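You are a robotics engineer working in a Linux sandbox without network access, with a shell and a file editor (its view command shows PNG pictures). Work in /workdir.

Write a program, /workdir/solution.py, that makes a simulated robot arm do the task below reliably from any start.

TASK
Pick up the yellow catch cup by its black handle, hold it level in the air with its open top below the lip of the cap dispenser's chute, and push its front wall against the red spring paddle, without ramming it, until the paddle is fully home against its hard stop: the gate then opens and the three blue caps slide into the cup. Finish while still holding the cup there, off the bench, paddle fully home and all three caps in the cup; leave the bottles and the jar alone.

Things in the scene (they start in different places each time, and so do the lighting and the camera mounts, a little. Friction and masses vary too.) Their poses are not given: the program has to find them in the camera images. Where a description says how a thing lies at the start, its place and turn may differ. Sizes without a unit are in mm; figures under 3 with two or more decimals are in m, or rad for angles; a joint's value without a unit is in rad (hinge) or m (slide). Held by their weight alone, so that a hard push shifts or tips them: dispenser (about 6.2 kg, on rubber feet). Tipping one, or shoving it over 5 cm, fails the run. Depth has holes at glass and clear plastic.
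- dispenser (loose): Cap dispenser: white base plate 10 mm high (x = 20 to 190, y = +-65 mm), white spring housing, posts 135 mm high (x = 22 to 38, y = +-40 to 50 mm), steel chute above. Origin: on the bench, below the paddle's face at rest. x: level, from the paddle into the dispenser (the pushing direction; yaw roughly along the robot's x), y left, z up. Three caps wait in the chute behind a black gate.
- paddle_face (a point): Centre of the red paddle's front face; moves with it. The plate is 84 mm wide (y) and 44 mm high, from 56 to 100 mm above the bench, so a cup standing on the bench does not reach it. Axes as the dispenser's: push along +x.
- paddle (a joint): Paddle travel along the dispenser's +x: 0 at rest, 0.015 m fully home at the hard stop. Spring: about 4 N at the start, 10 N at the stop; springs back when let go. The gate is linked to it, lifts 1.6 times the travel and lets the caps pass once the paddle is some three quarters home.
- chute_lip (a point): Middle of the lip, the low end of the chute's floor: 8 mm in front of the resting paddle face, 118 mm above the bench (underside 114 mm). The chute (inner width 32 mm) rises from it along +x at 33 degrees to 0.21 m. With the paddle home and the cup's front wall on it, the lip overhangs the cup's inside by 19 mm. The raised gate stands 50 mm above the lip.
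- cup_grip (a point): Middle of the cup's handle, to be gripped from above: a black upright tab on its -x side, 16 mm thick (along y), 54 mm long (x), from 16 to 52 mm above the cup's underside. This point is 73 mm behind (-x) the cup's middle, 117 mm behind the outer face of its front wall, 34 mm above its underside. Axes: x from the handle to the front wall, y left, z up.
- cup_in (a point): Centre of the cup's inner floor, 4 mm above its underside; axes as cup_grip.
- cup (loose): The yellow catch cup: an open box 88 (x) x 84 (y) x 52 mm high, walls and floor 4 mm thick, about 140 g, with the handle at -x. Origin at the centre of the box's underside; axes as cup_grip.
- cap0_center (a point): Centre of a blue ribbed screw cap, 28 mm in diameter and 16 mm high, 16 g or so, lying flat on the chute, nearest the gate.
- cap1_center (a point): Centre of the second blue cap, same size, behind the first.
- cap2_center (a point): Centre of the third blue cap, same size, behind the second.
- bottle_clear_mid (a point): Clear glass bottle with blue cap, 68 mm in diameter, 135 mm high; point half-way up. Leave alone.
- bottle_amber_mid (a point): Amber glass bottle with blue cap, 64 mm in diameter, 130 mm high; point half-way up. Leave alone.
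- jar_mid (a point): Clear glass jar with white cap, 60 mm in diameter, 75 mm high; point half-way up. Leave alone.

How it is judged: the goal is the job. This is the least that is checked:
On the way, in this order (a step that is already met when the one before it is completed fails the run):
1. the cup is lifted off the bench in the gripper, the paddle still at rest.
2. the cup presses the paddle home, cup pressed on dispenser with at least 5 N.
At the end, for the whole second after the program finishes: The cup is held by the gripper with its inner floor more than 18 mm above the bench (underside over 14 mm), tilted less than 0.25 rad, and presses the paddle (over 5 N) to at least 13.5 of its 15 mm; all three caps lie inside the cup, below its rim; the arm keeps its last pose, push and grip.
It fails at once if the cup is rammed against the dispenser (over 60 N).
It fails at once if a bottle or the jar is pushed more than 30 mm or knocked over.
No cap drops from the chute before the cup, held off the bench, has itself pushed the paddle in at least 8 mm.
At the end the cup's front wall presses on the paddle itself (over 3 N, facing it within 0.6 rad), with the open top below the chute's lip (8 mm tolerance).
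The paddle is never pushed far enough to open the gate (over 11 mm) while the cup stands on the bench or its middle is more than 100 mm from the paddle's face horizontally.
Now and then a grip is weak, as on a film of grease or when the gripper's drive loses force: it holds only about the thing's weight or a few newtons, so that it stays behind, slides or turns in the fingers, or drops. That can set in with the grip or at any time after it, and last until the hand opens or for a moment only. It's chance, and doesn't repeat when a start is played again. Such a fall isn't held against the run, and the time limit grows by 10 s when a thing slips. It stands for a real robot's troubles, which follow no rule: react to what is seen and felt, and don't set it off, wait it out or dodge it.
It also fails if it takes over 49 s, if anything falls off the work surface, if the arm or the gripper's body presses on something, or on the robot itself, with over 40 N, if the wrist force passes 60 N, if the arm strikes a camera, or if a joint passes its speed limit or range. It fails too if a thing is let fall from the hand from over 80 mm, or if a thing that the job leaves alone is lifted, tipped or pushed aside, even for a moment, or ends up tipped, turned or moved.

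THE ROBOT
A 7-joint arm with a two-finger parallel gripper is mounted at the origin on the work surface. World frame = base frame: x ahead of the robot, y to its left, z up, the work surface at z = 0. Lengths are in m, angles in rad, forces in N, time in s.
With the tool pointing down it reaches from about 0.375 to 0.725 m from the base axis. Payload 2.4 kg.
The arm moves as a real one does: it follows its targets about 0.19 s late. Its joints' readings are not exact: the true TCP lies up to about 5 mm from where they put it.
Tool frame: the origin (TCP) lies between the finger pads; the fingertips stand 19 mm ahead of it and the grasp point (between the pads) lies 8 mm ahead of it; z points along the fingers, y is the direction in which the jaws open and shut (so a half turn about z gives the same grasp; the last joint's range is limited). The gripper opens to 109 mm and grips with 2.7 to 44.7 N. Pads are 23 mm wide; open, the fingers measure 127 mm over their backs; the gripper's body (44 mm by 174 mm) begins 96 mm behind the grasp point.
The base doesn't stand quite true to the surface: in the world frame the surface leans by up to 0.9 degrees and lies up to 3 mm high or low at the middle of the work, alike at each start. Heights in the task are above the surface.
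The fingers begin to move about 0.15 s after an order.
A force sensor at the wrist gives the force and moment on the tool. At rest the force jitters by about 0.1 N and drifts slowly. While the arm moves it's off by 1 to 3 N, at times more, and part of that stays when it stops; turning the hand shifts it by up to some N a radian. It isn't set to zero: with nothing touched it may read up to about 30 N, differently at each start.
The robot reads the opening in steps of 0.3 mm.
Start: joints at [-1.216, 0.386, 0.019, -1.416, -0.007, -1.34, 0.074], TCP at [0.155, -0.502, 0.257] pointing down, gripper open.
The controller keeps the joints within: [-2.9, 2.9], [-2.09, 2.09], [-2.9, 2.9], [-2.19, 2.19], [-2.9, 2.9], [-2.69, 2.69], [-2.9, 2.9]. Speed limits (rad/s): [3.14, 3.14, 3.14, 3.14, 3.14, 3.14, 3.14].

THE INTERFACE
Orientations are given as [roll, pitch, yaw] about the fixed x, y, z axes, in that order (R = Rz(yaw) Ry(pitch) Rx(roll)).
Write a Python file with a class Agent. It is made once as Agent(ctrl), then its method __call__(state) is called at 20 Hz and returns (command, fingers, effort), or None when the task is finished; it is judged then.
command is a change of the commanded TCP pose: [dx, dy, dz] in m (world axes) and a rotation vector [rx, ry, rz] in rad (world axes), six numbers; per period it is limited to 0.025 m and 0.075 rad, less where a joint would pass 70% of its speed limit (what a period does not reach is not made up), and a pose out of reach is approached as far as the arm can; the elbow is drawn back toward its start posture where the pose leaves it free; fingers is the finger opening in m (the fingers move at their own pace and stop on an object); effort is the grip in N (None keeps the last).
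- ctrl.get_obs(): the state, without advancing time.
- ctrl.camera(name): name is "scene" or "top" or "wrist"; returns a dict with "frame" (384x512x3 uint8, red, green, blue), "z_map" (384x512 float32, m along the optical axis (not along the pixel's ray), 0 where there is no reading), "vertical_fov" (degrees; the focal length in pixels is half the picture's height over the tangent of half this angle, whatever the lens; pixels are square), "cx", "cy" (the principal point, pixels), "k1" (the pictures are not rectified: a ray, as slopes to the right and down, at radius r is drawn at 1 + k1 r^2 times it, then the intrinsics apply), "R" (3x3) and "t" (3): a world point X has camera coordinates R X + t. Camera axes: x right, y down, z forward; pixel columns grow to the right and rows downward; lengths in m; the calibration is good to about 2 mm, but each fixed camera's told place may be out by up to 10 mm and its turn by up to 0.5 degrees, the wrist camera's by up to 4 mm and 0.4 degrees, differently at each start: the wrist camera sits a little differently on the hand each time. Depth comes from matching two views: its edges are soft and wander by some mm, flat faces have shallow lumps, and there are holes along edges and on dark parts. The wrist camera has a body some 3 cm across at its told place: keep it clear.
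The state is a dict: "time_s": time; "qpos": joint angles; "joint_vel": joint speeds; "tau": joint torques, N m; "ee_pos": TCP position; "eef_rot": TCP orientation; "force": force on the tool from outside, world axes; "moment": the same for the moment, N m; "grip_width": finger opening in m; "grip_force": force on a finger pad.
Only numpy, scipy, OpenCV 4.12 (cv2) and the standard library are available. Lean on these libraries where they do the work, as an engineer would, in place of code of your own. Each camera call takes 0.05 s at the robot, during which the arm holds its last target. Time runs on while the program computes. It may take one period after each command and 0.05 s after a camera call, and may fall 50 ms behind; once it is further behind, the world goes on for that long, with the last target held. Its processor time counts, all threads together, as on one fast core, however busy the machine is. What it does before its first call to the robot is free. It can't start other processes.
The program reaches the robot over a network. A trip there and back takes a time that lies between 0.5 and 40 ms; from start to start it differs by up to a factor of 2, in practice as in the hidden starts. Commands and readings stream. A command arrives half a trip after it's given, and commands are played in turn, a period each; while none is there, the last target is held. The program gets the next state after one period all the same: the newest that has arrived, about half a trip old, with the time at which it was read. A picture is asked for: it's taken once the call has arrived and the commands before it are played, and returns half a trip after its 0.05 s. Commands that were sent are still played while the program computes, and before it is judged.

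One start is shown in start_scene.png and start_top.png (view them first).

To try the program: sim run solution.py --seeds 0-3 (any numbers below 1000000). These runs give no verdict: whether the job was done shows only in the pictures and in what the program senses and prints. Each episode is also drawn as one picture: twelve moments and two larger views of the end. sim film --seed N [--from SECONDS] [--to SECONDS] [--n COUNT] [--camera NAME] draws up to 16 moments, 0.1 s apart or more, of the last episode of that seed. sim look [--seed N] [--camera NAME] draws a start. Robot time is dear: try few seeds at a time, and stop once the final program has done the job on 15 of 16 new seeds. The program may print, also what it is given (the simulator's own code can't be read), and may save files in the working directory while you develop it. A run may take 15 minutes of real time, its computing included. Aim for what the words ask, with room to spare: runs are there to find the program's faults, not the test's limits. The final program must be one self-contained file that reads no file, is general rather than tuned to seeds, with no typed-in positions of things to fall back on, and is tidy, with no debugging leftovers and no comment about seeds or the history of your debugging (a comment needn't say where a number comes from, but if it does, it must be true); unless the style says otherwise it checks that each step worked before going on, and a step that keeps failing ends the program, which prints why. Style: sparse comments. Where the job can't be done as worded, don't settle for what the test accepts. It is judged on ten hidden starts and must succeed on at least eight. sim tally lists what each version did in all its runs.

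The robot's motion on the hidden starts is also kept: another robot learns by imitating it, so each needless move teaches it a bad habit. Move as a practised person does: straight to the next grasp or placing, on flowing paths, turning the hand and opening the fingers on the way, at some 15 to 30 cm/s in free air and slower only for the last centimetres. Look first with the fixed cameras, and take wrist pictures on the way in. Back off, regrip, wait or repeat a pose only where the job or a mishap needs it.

View /workdir/start_scene.png

View /workdir/start_top.png

```bash
cd /workdir; ls -la; sim --help; sim run --help; sim look --help; sim film --help; nproc; python3 -c "import matplotlib; print('mpl')"
```

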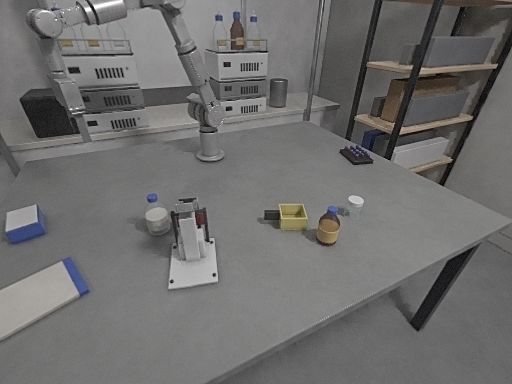

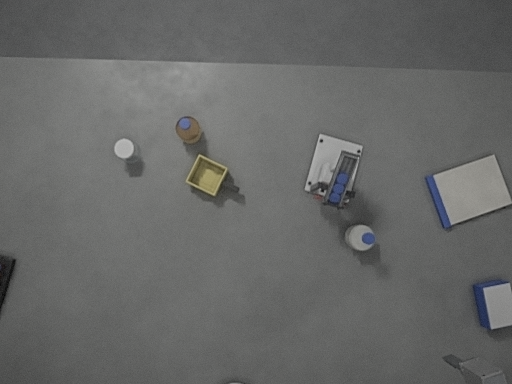

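```text
total 512
drwxr-xr-x  3 agent agent   4096 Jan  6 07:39 .
drwxr-xr-x 23 root  root    4096 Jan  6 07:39 ..
drwxr-xr-x  2 agent agent   4096 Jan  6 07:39 pics
-rw-r--r--  1 agent agent 268617 Jan  1  1970 start_scene.png
-rw-r--r--  1 agent agent 241055 Jan  1  1970 start_top.png
usage: sim [-h] {run,look,film,tally} ...

positional arguments:
  {run,look,film,tally}

options:
  -h, --help            show this help message and exit
usage: sim run [-h] [--seeds SEEDS] [--film] program

positional arguments:
  program

options:
  -h, --help     show this help message and exit
  --seeds SEEDS
  --film
usage: sim look [-h] [--seed SEED] [--camera CAMERA]

options:
  -h, --help       show this help message and exit
  --seed SEED
  --camera CAMERA
usage: sim film [-h] [--seed SEED] [--from START] [--to STOP] [--n N]
                [--camera CAMERA]

options:
  -h, --help       show this help message and exit
  --seed SEED
  --from START
  --to STOP
  --n N
  --camera CAMERA
4
Traceback (most recent call last):
  File "<string>", line 1, in <module>
    import matplotlib; print('mpl')
    ^^^^^^^^^^^^^^^^^
ModuleNotFoundError: No module named 'matplotlib'
```

```bash
cd /workdir; for s in 1 2 3 4 5 6; do sim look --seed $s --camera top; done; sim look --seed 1 --camera wrist; ls pics; python3 -V; python3 -c "import numpy, scipy, cv2; print(numpy.__version__, scipy.__version__, cv2.__version__)"; sim tally
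```

```text
picture: /workdir/pics/look_1.png
picture: /workdir/pics/look_2.png
picture: /workdir/pics/look_3.png
picture: /workdir/pics/look_4.png
picture: /workdir/pics/look_5.png
picture: /workdir/pics/look_6.png
picture: /workdir/pics/look_7.png
look_1.png
look_2.png
look_3.png
look_4.png
look_5.png
look_6.png
look_7.png
Python 3.13.15
2.3.5 1.16.1 4.12.0
no runs yet
```

```bash
cd /workdir; python3 -c "
import cv2,numpy as np
I=[cv2.imread(f'pics/look_{i}.png') for i in range(1,8)]
print([i.shape for i in I])
cv2.imwrite('m.png',np.vstack([np.hstack(I[:3]),np.hstack(I[3:6])]))"
```

View /workdir/m.png

View /workdir/pics/look_7.png

```text
[(384, 512, 3), (384, 512, 3), (384, 512, 3), (384, 512, 3), (384, 512, 3), (384, 512, 3), (384, 512, 3)]
```

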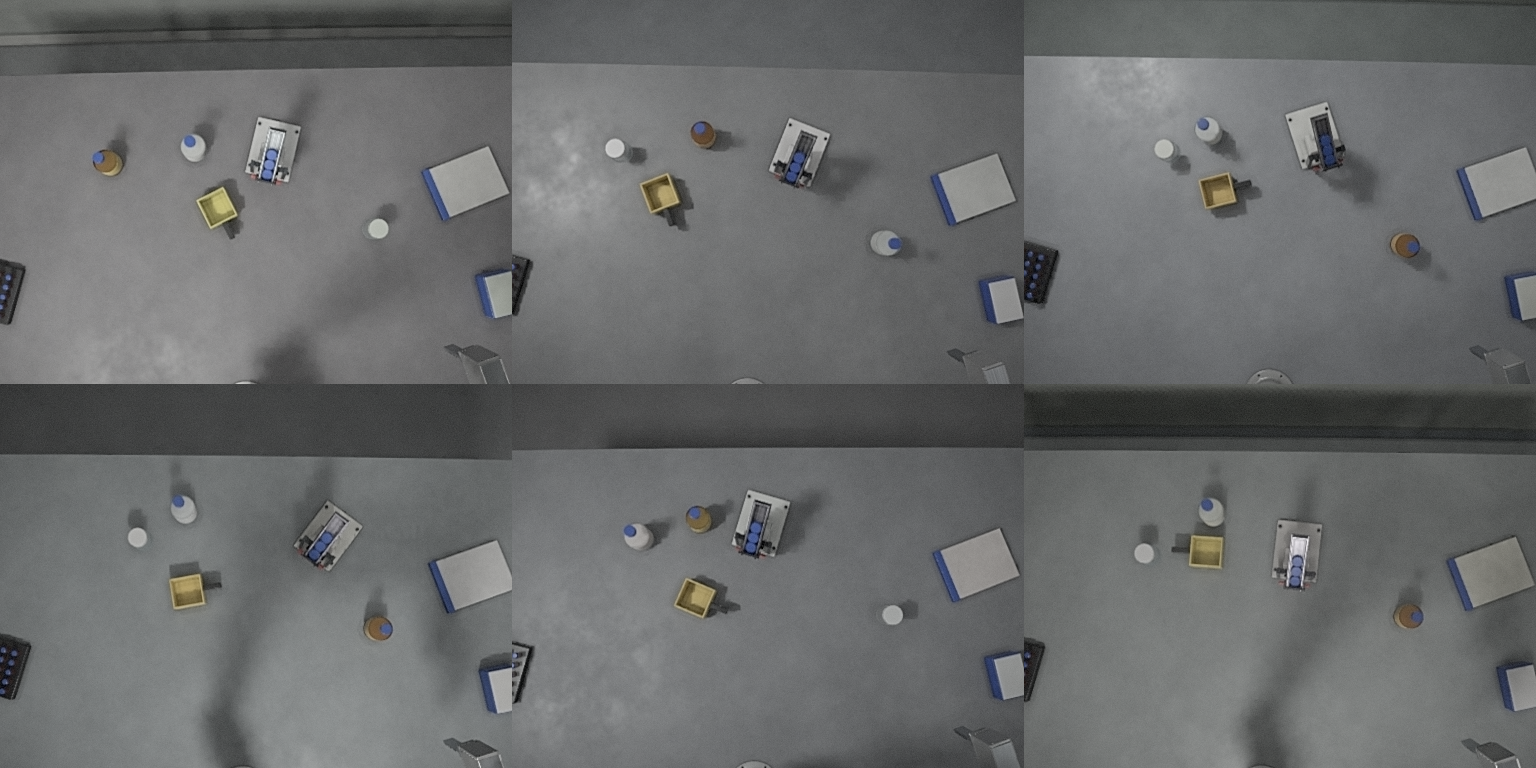

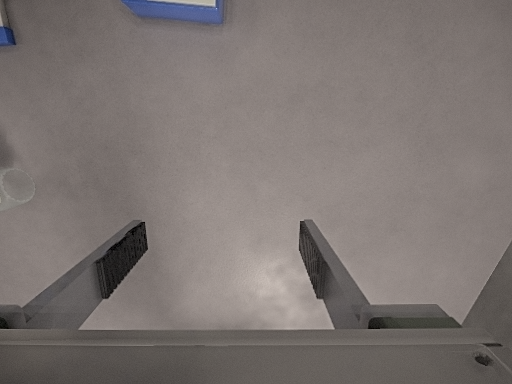

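```bash
cd /workdir; mkdir -p data; cat > grab.py <<'E'
import pickle, time, numpy as np, os
class Agent:
    def __init__(s, ctrl): s.c=ctrl
    def __call__(s, st):
        d={n:s.c.camera(n) for n in ('top','scene','wrist')}
        d['st']=st
        n=len(os.listdir('/workdir/data'))
        fn='/workdir/data/s_%d.pkl'%time.time_ns()
        pickle.dump(d,open(fn,'wb')); print(fn)
        print({k:np.round(v,3).tolist() for k,v in st.items()})
        for n in ('top','scene','wrist'):
            c=d[n]; print(n,c['vertical_fov'],c['cx'],c['cy'],c['k1'],np.round(-np.array(c['R']).T@c['t'],3), np.round(c['R'],2).tolist())
        return None
E
time sim run grab.py --seeds 0-1; ls data
```

```text
seed 0: ran (1.47 s)
  peaks (forces smoothed over 0.04 s; joint_speed as a share of its limit): {'wrist_N': 0.02, 'joint_speed': 0.0}
  printed:
    /workdir/data/s_1799221219382289215.pkl
    {'time_s': 0.0, 'qpos': [-1.218, 0.386, 0.022, -1.419, -0.005, -1.342, 0.075], 'joint_vel': [-0.001, -0.001, -0.001, -0.0, -0.001, 0.002, 0.0], 'tau': [-0.014, -23.847, -1.018, 8.501, -0.365, -0.003, 0.041], 'ee_pos': [0.155, -0.5, 0.256], 'eef_rot': [-3.138, 0.005, -1.272], 'force': [5.226, 9.885, -16.547], 'moment': [0.326, -0.019, 0.09], 'grip_force': 0.0, 'grip_width': 0.109}
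    top 47.14398494620689 254.6789210703581 188.92573421446698 -0.030325817079272885 [ 0.497 -0.055  1.261] [[-0.01, -1.0, -0.01], [-1.0, 0.01, -0.09], [0.09, 0.01, -1.0]]
    scene 74.0 257.33806004666474 190.61768371549073 0.004667320032502874 [ 1.198 -0.343  0.606] [[0.45, 0.89, 0.01], [0.52, -0.25, -0.82], [-0.73, 0.37, -0.58]]
    wrist 71.64108932283553 251.3724529000178 192.46815863127517 -0.012828357832716554 [ 0.162 -0.58   0.415] [[-0.96, -0.3, -0.0], [-0.29, 0.92, 0.26], [-0.07, 0.25, -0.96]]
seed 1: ran (1.46 s)
  peaks (forces smoothed over 0.04 s; joint_speed as a share of its limit): {'wrist_N': 0.02, 'joint_speed': 0.0}
  printed:
    /workdir/data/s_1799221218048417544.pkl
    {'time_s': 0.0, 'qpos': [-1.218, 0.386, 0.022, -1.419, -0.005, -1.342, 0.075], 'joint_vel': [-0.001, -0.0, 0.001, 0.001, -0.0, 0.002, 0.0], 'tau': [-0.008, -23.803, -0.996, 8.554, -0.325, 0.014, 0.04], 'ee_pos': [0.155, -0.5, 0.256], 'eef_rot': [-3.138, 0.005, -1.272], 'force': [1.428, -9.538, -4.27], 'moment': [0.024, -0.015, 0.025], 'grip_force': 0.0, 'grip_width': 0.109}
    top 47.14398494620689 254.6789210703581 188.92573421446698 -0.030325817079272885 [ 0.475 -0.043  1.279] [[-0.02, -1.0, -0.02], [-0.99, 0.02, -0.1], [0.1, 0.01, -0.99]]
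    scene 74.0 257.33806004666474 190.61768371549073 0.004667320032502874 [ 1.202 -0.363  0.563] [[0.48, 0.88, 0.02], [0.48, -0.25, -0.84], [-0.73, 0.41, -0.54]]
    wrist 71.64108932283553 251.3724529000178 192.46815863127517 -0.012828357832716554 [ 0.162 -0.58   0.415] [[-0.96, -0.3, -0.0], [-0.29, 0.92, 0.26], [-0.07, 0.25, -0.96]]
2 run
s_1799221218048417544.pkl
s_1799221219382289215.pkl

real	0m5.622s
user	0m0.041s
sys	0m0.005s
```

```bash
cd /workdir; sed -i '/print({k/d;/for n in (.top.,.scene.,.wrist.):$/d;/c=d\[n\]; print/d' grab.py; sim run grab.py --seeds 2-13 > log.txt; sim tally; python3 - <<'E'
import re,os
t=open('log.txt').read()
for s,f in re.findall(r'seed (\d+):.*?(/workdir/data/s_\d+.pkl)',t,re.S): os.rename(f,f'data/start{s}.pkl')
os.rename('data/s_1799221219382289215.pkl','data/start0.pkl');os.rename('data/s_1799221218048417544.pkl','data/start1.pkl')
import pickle,cv2,numpy as np
D=[pickle.load(open(f'data/start{i}.pkl','rb')) for i in range(14)]
I=[d['top']['frame'][60:300,80:430,::-1] for d in D]+[D[0]['top']['frame'][60:300,80:430]*0]*2
cv2.imwrite('m.png',np.vstack([np.hstack(I[i*4:i*4+4]) for i in range(4)]))
from scipy.spatial.transform import Rotation as Ro
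for d in D[:5]:
    R=Ro.from_euler('xyz',d['st']['eef_rot']).as_matrix(); c=d['wrist']
    print(R.T@(-c['R'].T@c['t']-d['st']['ee_pos']), np.round(c['R']@R,3).tolist())
print(R)
E
```

View /workdir/m.png

```text
version 1, grab.py: 2 runs, on seeds 0-1; peak wrist force 0 N, highest fall 0 mm, largest shift of a thing to be left alone 0 mm
version 2, grab.py: 12 runs, on seeds 2-13; peak wrist force 0 N, highest fall 0 mm, largest shift of a thing to be left alone 0 mm
The program as it stands hasn't run.
[ 0.07758643  0.01683257 -0.15902992] [[0.001, 1.0, 0.0], [-0.966, 0.001, -0.258], [-0.258, 0.0, 0.966]]
[ 0.0775755   0.0168402  -0.15906149] [[0.001, 1.0, 0.0], [-0.966, 0.001, -0.258], [-0.258, 0.0, 0.966]]
[ 0.07755476  0.01687157 -0.15904838] [[0.001, 1.0, 0.0], [-0.966, 0.001, -0.258], [-0.258, 0.0, 0.966]]
[ 0.07757313  0.01684301 -0.15904833] [[0.001, 1.0, 0.0], [-0.966, 0.001, -0.258], [-0.258, 0.0, 0.966]]
[ 0.07756489  0.01685926 -0.15904118] [[0.001, 1.0, 0.0], [-0.966, 0.001, -0.258], [-0.258, 0.0, 0.966]]
[[ 0.29447865 -0.95565679  0.00155916]
 [-0.95564344 -0.29446473  0.00601235]
 [-0.00528662 -0.00326051 -0.99998071]]
```

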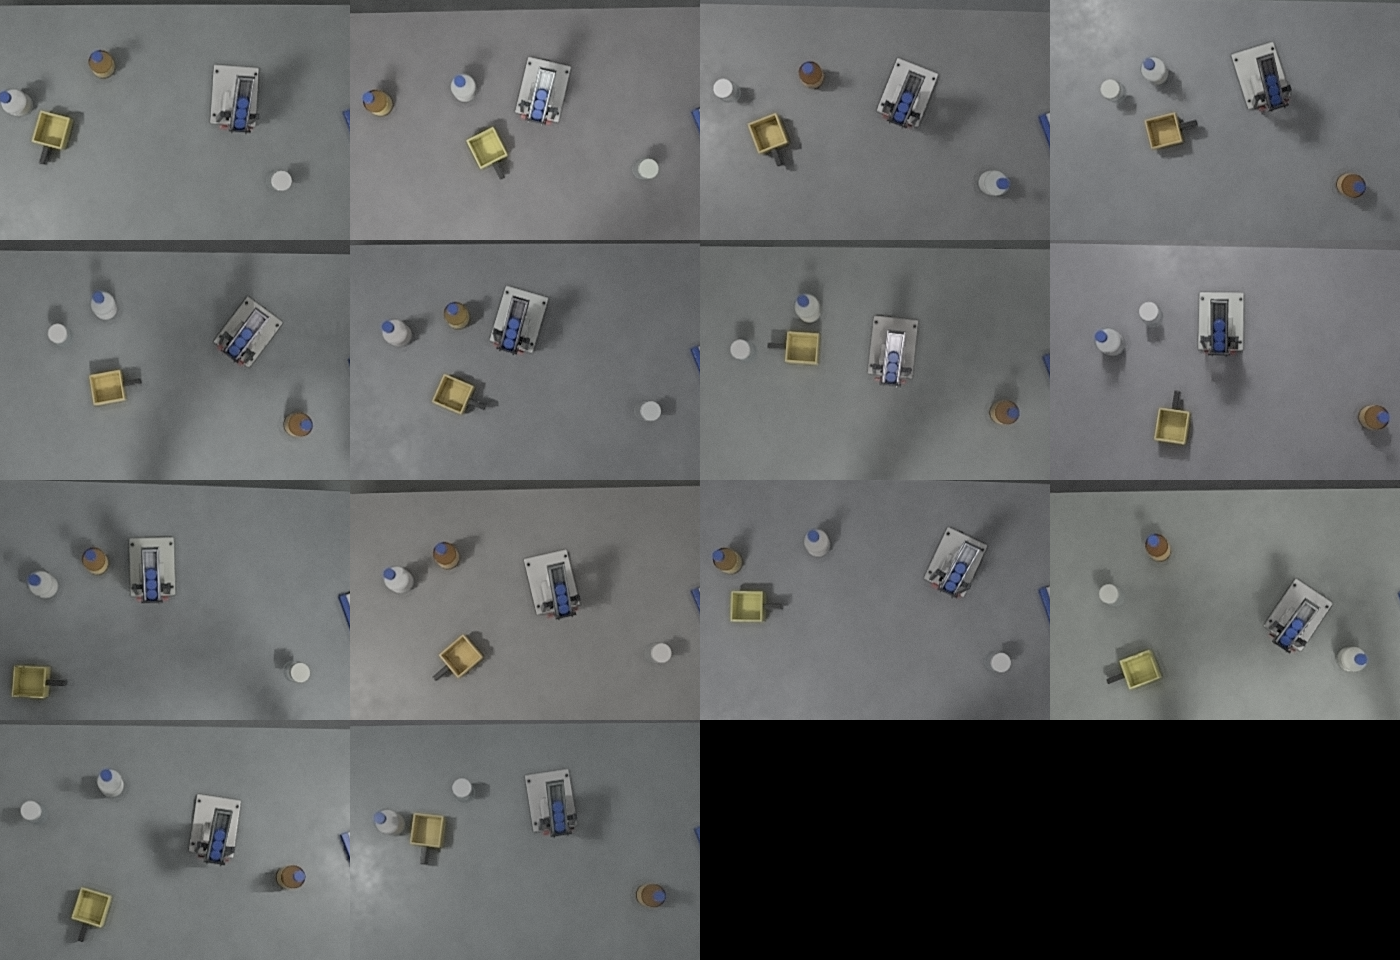

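```bash
cd /workdir; cat > u.py <<'E'
import pickle,cv2,numpy as np
def load(f): return pickle.load(open(f,'rb'))
def cloud(c):
    f=192/np.tan(np.radians(c['vertical_fov'])/2)
    v,u=np.mgrid[:384,:512]
    d=np.stack([(u-c['cx'])/f,(v-c['cy'])/f],-1); p=d.copy()
    for _ in range(4): p=d/(1+c['k1']*(p**2).sum(-1,keepdims=True))
    r=np.concatenate([p,np.ones((384,512,1))],-1)
    return (r*c['z_map'][...,None]-c['t'])@c['R']
def hm(c,lo=-.02,hi=.22):
    P=cloud(c); h=cv2.applyColorMap(np.clip((P[...,2]-lo)/(hi-lo)*255,0,255).astype('u1'),cv2.COLORMAP_TURBO); h[c['z_map']==0]=0; return h
E
python3 - <<'E'
from u import *
rows=[]
for s in (0,6,4):
    c=load(f'data/start{s}.pkl')['top']
    rows.append(np.hstack([cv2.resize(i[90:240,80:380],None,fx=3,fy=3,interpolation=cv2.INTER_CUBIC) for i in (c['frame'][...,::-1],hm(c))]))
    P=cloud(c)[250:330,150:350].reshape(-1,3); P=P[P[:,2]<.1]; A=np.c_[P[:,:2],np.ones(len(P))]; k=np.linalg.lstsq(A,P[:,2])[0]; print(k,np.std(A@k-P[:,2]))
cv2.imwrite('m.png',np.vstack(rows))
rows=[]
for s in (0,6,4):
    c=load(f'data/start{s}.pkl')['scene']
    rows.append(np.hstack([cv2.resize(i[160:310,110:410],None,fx=3,fy=3,interpolation=cv2.INTER_CUBIC) for i in (c['frame'][...,::-1],hm(c))]))
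cv2.imwrite('m2.png',np.vstack(rows))
E
```

View /workdir/m.png

View /workdir/m2.png

```text
[-0.00767001  0.01212641  0.0102831 ] 0.0027867499066497018
[-0.00535667  0.00277166  0.00515511] 0.002860598499907599
[-0.00712144  0.01039408 -0.00443543] 0.0029729549400581276
```

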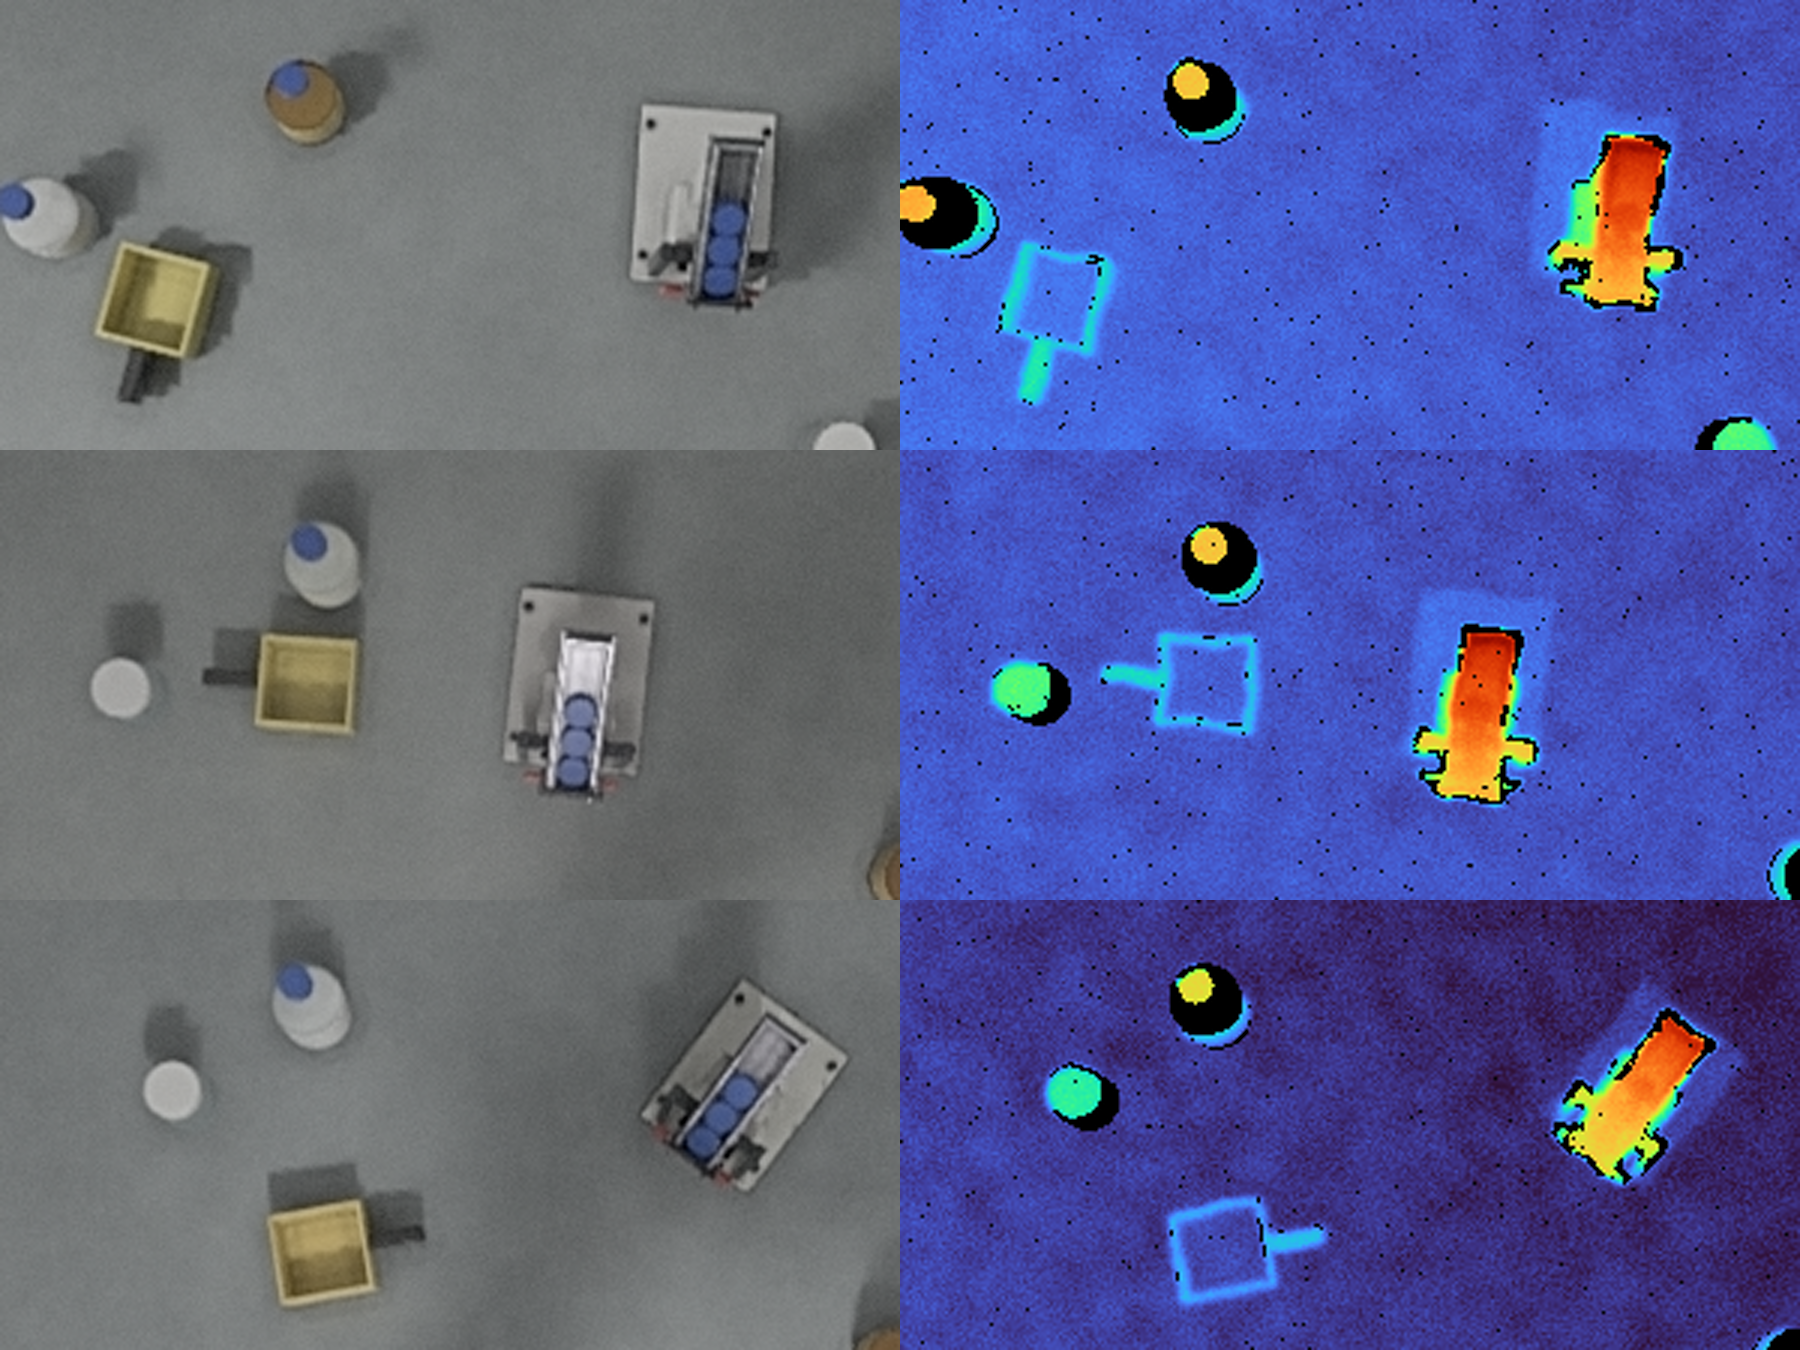

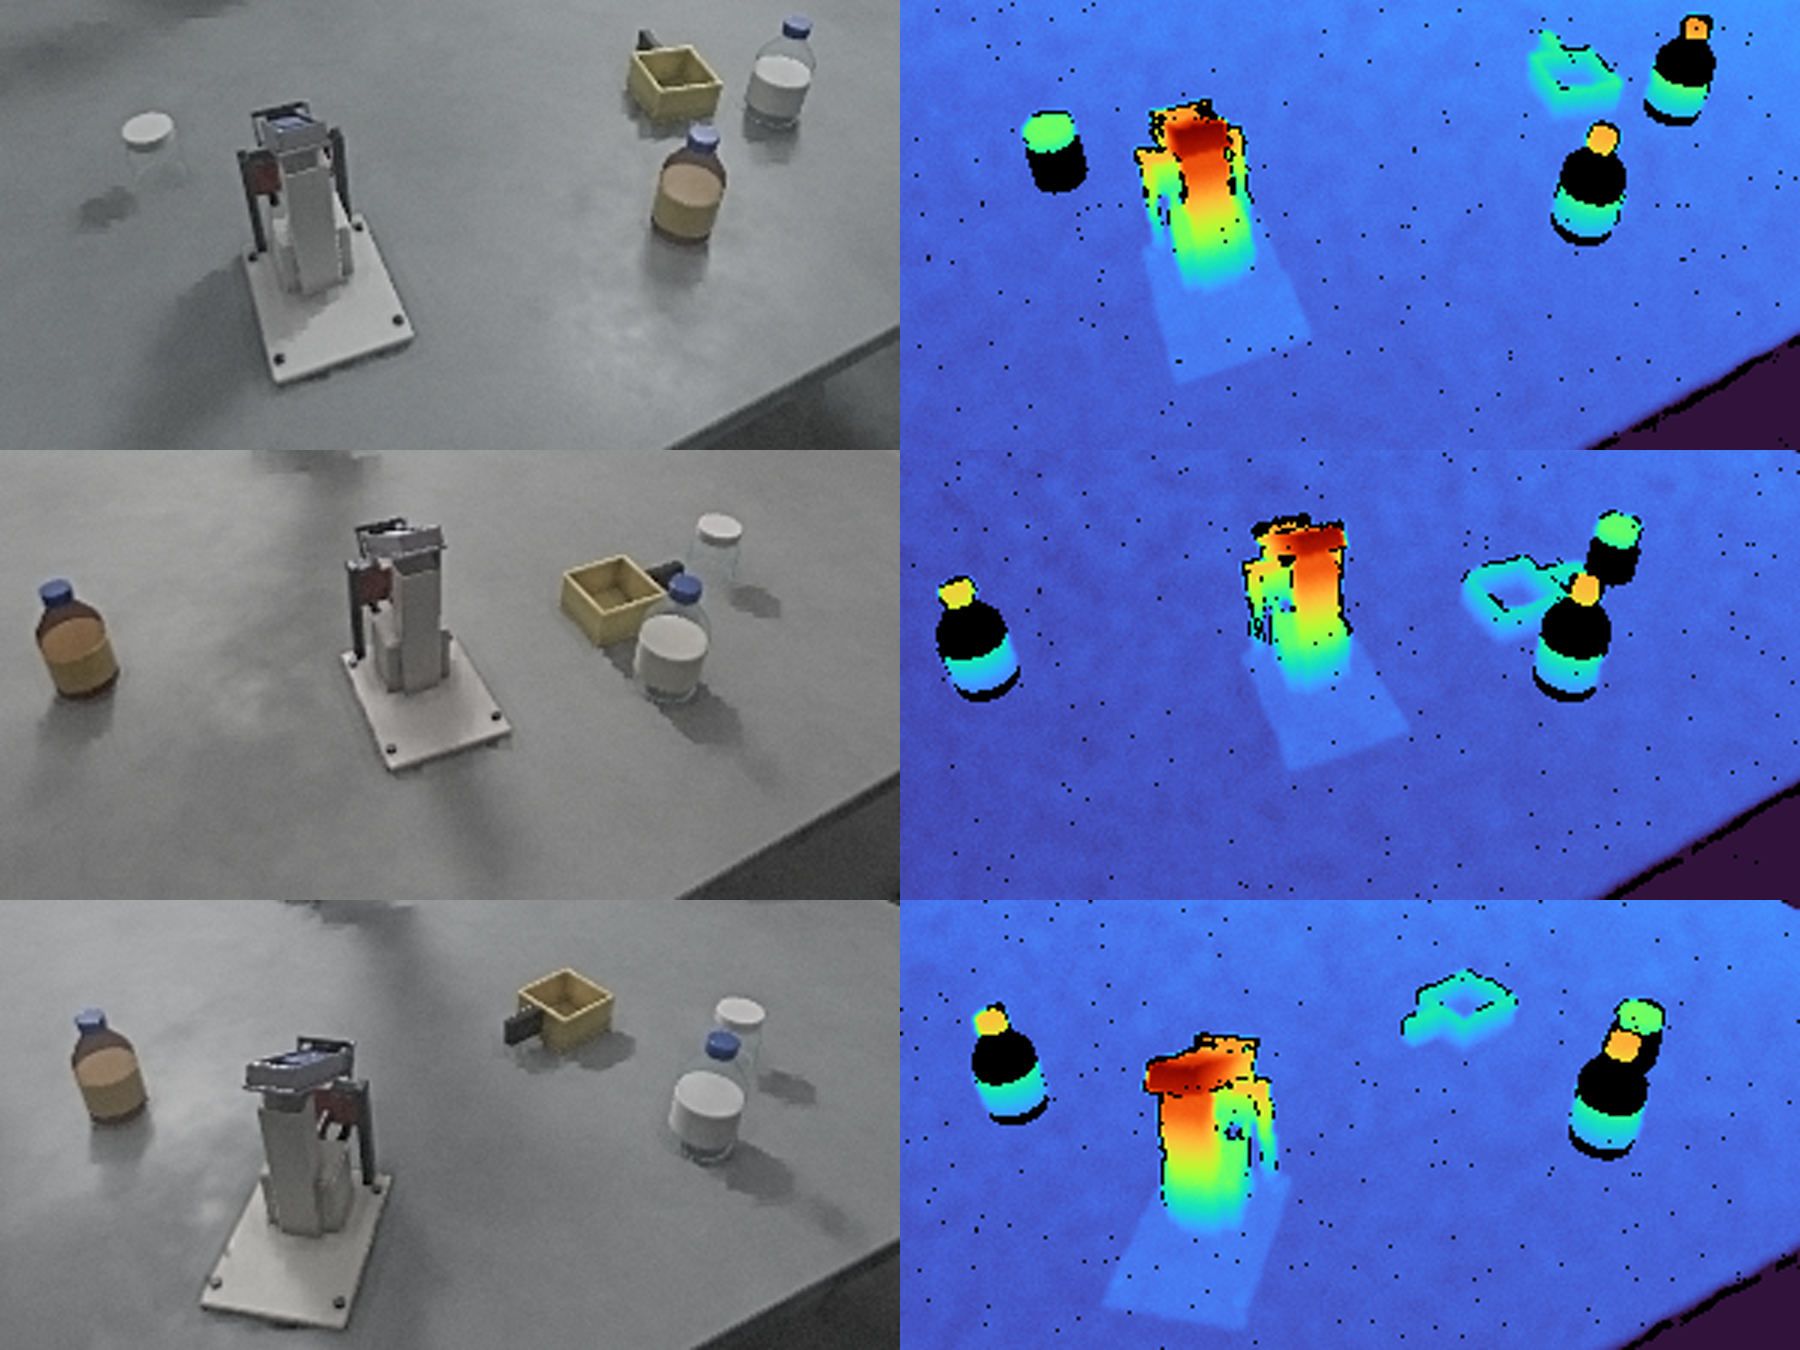

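```bash
cd /workdir; cat > perc.py <<'E'
import cv2
import numpy as np
from scipy import ndimage, optimize
from scipy.spatial.transform import Rotation

cv2.setNumThreads(1)

CUP_HALF = np.array([0.044, 0.042])
CUP_HEIGHT = 0.052
HANDLE_X = -0.073
PLATE = np.array([[0.020, -0.065], [0.190, -0.065], [0.190, 0.065], [0.020, 0.065]])
PLATE_HEIGHT = 0.010
MIDDLE_CAP_X = 0.030


class Failure(Exception):
    pass


def wrap(angle):
    return (angle + np.pi) % (2 * np.pi) - np.pi


def heading(yaw):
    return np.stack([np.cos(yaw), np.sin(yaw)], -1)


def turn(yaw):
    return np.array([[np.cos(yaw), -np.sin(yaw)], [np.sin(yaw), np.cos(yaw)]])


def to_world(pose, xy):
    return np.asarray(xy) @ turn(pose[2]).T + pose[:2]


def to_local(pose, xy):
    return (np.asarray(xy) - pose[:2]) @ turn(pose[2])


def fit_plane(points, tolerances):
    """Coefficients of z = a x + b y + c, dropping outliers by ever tighter tolerances."""
    basis = np.c_[points[:, :2], np.ones(len(points))]
    plane = np.array([0, 0, np.median(points[:, 2])])
    for tolerance in tolerances:
        keep = np.abs(basis @ plane - points[:, 2]) < tolerance
        if keep.sum() < 10:
            break
        plane = np.linalg.lstsq(basis[keep], points[keep, 2], rcond=None)[0]
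    return plane


def blobs(mask, min_area):
    """Pixel (rows, columns) of each connected part of the mask, largest first."""
    _, labels, stats, _ = cv2.connectedComponentsWithStats(mask.astype(np.uint8))
    areas = stats[1:, cv2.CC_STAT_AREA]
    return [np.nonzero(labels == i + 1) for i in np.argsort(-areas) if areas[i] >= min_area]


class View:
    """One picture with its geometry."""

    def __init__(self, shot):
        self.rgb, self.depth = shot["frame"], shot["z_map"]
        self.R, self.t = np.asarray(shot["R"]), np.asarray(shot["t"])
        self.eye = -self.R.T @ self.t
        self.focal = self.depth.shape[0] / 2 / np.tan(np.radians(shot["vertical_fov"]) / 2)
        self.centre = np.array([shot["cx"], shot["cy"]])
        self.k1 = shot["k1"]
        self.hsv = cv2.cvtColor(cv2.GaussianBlur(self.rgb, (3, 3), 0), cv2.COLOR_RGB2HSV)
        self.bench = np.zeros(3)

    def rays(self, rows, cols):
        drawn = (np.stack([cols, rows], -1) - self.centre) / self.focal
        slope = drawn
        for _ in range(2):
            slope = drawn / (1 + self.k1 * (slope ** 2).sum(-1, keepdims=True))
        return slope @ self.R[:2] + self.R[2]

    def points(self, rows, cols):
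        """World points of those pixels that have a depth reading."""
        depth = self.depth[rows, cols]
        return (self.eye + self.rays(rows, cols) * depth[:, None])[depth > 0]

    def project(self, points):
        cam = points @ self.R.T + self.t
        slope = cam[..., :2] / cam[..., 2:]
        return slope * (1 + self.k1 * (slope ** 2).sum(-1, keepdims=True)) * self.focal + self.centre

    def bench_z(self, xy):
        return np.asarray(xy)[..., :2] @ self.bench[:2] + self.bench[2]

    def height(self, points):
        return points[..., 2] - self.bench_z(points)

    def above_bench(self, xy, height):
        return np.concatenate([xy, (self.bench_z(xy) + height)[..., None]], -1)

    def on_level(self, rows, cols, height):
        """Where the pixels' rays meet the level at this height above the bench."""
        rays = self.rays(rows, cols)
        fall = rays[:, 2] - rays[:, :2] @ self.bench[:2]
        return self.eye[:2] + rays[:, :2] * ((height - self.height(self.eye)) / fall)[:, None]

    def fit_bench(self):
        rows, cols = np.mgrid[2:self.depth.shape[0]:6, 2:self.depth.shape[1]:6].reshape(2, -1)
        points = self.points(rows, cols)
        points = points[np.abs(points[:, 2]) < 0.035]
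        if len(points) < 200:
            raise Failure("the bench is not in view")
        self.bench = fit_plane(points, (0.02, 0.008, 0.005))

    def yellow(self):
        return cv2.inRange(self.hsv, (15, 85, 40), (40, 255, 255)) > 0

    def blue(self):
        return cv2.inRange(self.hsv, (100, 75, 35), (130, 255, 255)) > 0

    def sample(self, image, pixels):
        return ndimage.map_coordinates(image, [pixels[..., 1], pixels[..., 0]], order=1,
                                       cval=np.nan, output=float)


def find_cup(view):
    """Pose (x, y, yaw) of the cup standing on the bench, or None."""
    yellow = view.yellow()
    rows, cols = np.nonzero(yellow & (view.depth > 0))
    low = view.height(view.points(rows, cols)) < CUP_HEIGHT + 0.015
    solid = np.zeros(yellow.shape, np.uint8)
    solid[rows[low], cols[low]] = 1
    solid = cv2.morphologyEx(solid, cv2.MORPH_OPEN, np.ones((3, 3), np.uint8))
    for rows, cols in blobs(solid, 200)[:3]:
        pose = fit_cup_outline(view, yellow, rows, cols)
        if pose is not None:
            return pose
    return None


def fit_cup_outline(view, yellow, rows, cols):
    (x, y), size, angle = cv2.minAreaRect(view.on_level(rows[::3], cols[::3], CUP_HEIGHT).astype(np.float32))
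    if min(size) < 0.068 or max(size) > 0.14:
        return None
    near = np.zeros(yellow.shape, np.uint8)
    near[rows, cols] = 1
    near = cv2.dilate(near, np.ones((9, 9), np.uint8)) & yellow
    outline = max(cv2.findContours(near, cv2.RETR_EXTERNAL, cv2.CHAIN_APPROX_NONE)[0], key=len)[:, 0]
    outline = outline[::1 + len(outline) // 200]
    outline = view.on_level(outline[:, 1], outline[:, 0], CUP_HEIGHT)
    shrink = 1 - CUP_HEIGHT / view.height(view.eye)

    def gaps(pose):
        eye = to_local(pose, view.eye[:2])
        foot = eye * (1 - shrink)
        high = np.maximum(CUP_HALF, foot + CUP_HALF * shrink)
        low = np.minimum(-CUP_HALF, foot - CUP_HALF * shrink)
        local = to_local(pose, outline)
        return np.maximum(local - high, low - local).max(1) - pose[3]

    def refine(pose):
        return optimize.least_squares(gaps, pose, loss="cauchy", f_scale=0.002, max_nfev=15,
                                      x_scale=[1, 1, 20, 1], ftol=1e-3).x

    pose = refine([x, y, np.radians(angle), 0])
    turns = [pose + [0, 0, k * np.pi / 2, 0] for k in range(4)]
    scores = [handle_score(view, p) for p in turns]
    pose = refine(turns[int(np.argmax(scores))])
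    if view.debug: print(np.round(scores,2), np.round(pose[3],4), np.round(np.median(np.abs(gaps(pose))),4))
    if max(scores) < 0.3 or np.median(np.abs(gaps(pose))) > 0.003 or abs(pose[3]) > 0.005:
        return None
    return np.array([pose[0], pose[1], wrap(pose[2])])


def handle_score(view, pose):
    """How dark and how raised the place is where this pose puts the handle, 0 to 1."""
    grid = np.mgrid[-0.018:0.0181:0.004, -0.004:0.0041:0.004].reshape(2, -1).T + [HANDLE_X, 0]
    cols, rows = np.round(view.project(view.above_bench(to_world(pose, grid), CUP_HEIGHT))).astype(int).T
    inside = (rows >= 0) & (rows < view.depth.shape[0]) & (cols >= 0) & (cols < view.depth.shape[1])
    rows, cols = rows[inside], cols[inside]
    dark = view.hsv[rows, cols, 2] < 0.7 * np.median(view.hsv[::8, ::8, 2])
    read = view.depth[rows, cols] > 0
    raised = np.full(len(rows), 0.5)
    raised[read] = np.abs(view.height(view.points(rows, cols)) - CUP_HEIGHT) < 0.025
    return float((dark * raised).sum()) / len(grid)


def find_dispenser(view):
    """Pose (x, y, yaw) of the dispenser: roughly from the row of caps, then from the base plate."""
    for rows, cols in blobs(view.blue(), 60):
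        caps = view.points(rows, cols)
        if len(caps) < 30 or not 0.125 < np.median(view.height(caps)) < 0.19:
            continue
        middle = caps.mean(0)
        spread, axes = np.linalg.eigh(np.cov(caps[:, :2].T))
        if spread[1] < 0.014 ** 2:
            continue
        axis = axes[:, 1] * np.sign((caps[:, :2] - middle[:2]) @ axes[:, 1] @ (caps[:, 2] - middle[2]))
        pose = np.r_[middle[:2] - MIDDLE_CAP_X * axis, np.arctan2(axis[1], axis[0])]
        fine = fit_plate(view, pose)
        if view.debug: print('cap', np.round(to_local(fine, middle[:2]),4), round(view.height(middle),4), np.round(np.degrees(pose[2]-fine[2]),1))
        return fine
    return None


def fit_plate(view, pose):
    """Turn and shift the pose until the white plate's outline lies on the picture's edges."""
    light = cv2.GaussianBlur(np.log(cv2.cvtColor(view.rgb, cv2.COLOR_RGB2GRAY).astype(np.float32) + 10), (0, 0), 0.7)
    along = np.linspace(0.05, 0.95, 24)[:, None]
    ends = np.roll(PLATE, -1, 0)
    edge = np.concatenate([a + along * (b - a) for a, b in zip(PLATE, ends)])
    outward = np.repeat([[0, -1], [1, 0], [0, 1], [-1, 0]], len(along), 0)
    seen = (outward[:, 0] > -1) | (np.abs(edge[:, 1]) > 0.05)
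    pair = np.stack([edge - 0.002 * outward, edge + 0.002 * outward])[:, seen]

    def contrast(poses):
        cos, sin = np.cos(poses[:, 2, None, None]), np.sin(poses[:, 2, None, None])
        xy = np.stack([cos * pair[..., 0] - sin * pair[..., 1], sin * pair[..., 0] + cos * pair[..., 1]], -1)
        values = view.sample(light, view.project(view.above_bench(xy + poses[:, None, None, :2], PLATE_HEIGHT)))
        return np.clip(np.nan_to_num(values[:, 0] - values[:, 1]), -0.1, 0.3).mean(1)

    for count, step in ((3, 0.003), (2, 0.0015), (2, 0.0006)):
        grid = np.mgrid[-count:count + 1, -count:count + 1, -count:count + 1].reshape(3, -1).T
        poses = pose + grid * [step, step, step * 8]
        poses[:, :2] -= 0.07 * (heading(poses[:, 2]) - heading(pose[2]))
        sc = contrast(poses)
        pose = poses[np.argmax(sc)]
    if view.debug: print('plate',sc.max().round(3))
    return pose


def find_bystanders(view, dispenser):
    """(x, y, top) of the bottles and the jar, from their caps."""
    rows, cols = np.nonzero(view.depth[::2, ::2] > 0)
    points = view.points(2 * rows, 2 * cols)
    local = to_local(dispenser, points[:, :2])
    on_dispenser = (np.abs(local[:, 0] - 0.085) < 0.11) & (np.abs(local[:, 1]) < 0.07)
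    tall = (view.height(points) > 0.064) & (view.height(points) < 0.17) & ~on_dispenser
    mask = np.zeros(view.depth[::2, ::2].shape, bool)
    mask[rows[tall], cols[tall]] = True
    found = []
    for rows, cols in blobs(mask, 8):
        part = view.points(2 * rows, 2 * cols)
        top = np.percentile(view.height(part), 70)
        found.append(np.r_[part[view.height(part) > top - 0.015, :2].mean(0), top])
    return np.reshape(found, (-1, 3))
View.debug=True
E
cat > t1.py <<'E'
from perc import *; from u import load; import time
T=[]
for s in range(14):
    v=View(load(f'data/start{s}.pkl')['top']); t=time.time(); v.fit_bench(); c=find_cup(v); t1=time.time(); d=find_dispenser(v); t2=time.time(); b=find_bystanders(v,d); t3=time.time()
    g=to_world(c,[HANDLE_X,0])
    print(s,'cup',c.round(3),'r',np.hypot(*g).round(3),'q7',wrap(np.arctan2(g[1],g[0])-c[2]).round(2),'disp',d.round(3),b.round(3).tolist(),np.round([t1-t,t2-t1,t3-t2],3))
    im=cv2.resize(v.rgb[...,::-1],None,fx=3,fy=3,interpolation=cv2.INTER_CUBIC)
    def poly(p,xy,h): cv2.polylines(im,[np.round(v.project(v.above_bench(to_world(p,xy),h))*3+1).astype('i4')],True,(0,0,255))
    poly(c,CUP_HALF*[[1,1],[1,-1],[-1,-1],[-1,1]],.052); poly(c,[[-.044,0],[-.1,0]],.052); poly(d,PLATE,.01)
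    for p,off in((c,0),(d,.09)):
        u,w=(v.project(np.r_[to_world(p,[off,0]),0.03])*3).astype(int); T.append(im[w-125:w+125,u-125:u+125])
cv2.imwrite('m.png',np.vstack([np.hstack(T[i*7:i*7+7]) for i in range(4)]))
E
python3 t1.py
```

View /workdir/m.png

```text
[0.  0.  0.  0.5] -0.0069 0.0009
plate 0.26
cap [ 0.0347 -0.002 ] 0.1592 -1.0
Traceback (most recent call last):
  File "/workdir/t1.py", line 5, in <module>
    g=to_world(c,[HANDLE_X,0])
  File "/workdir/perc.py", line 33, in to_world
    return np.asarray(xy) @ turn(pose[2]).T + pose[:2]
                                 ~~~~^^^
TypeError: 'NoneType' object is not subscriptable
```

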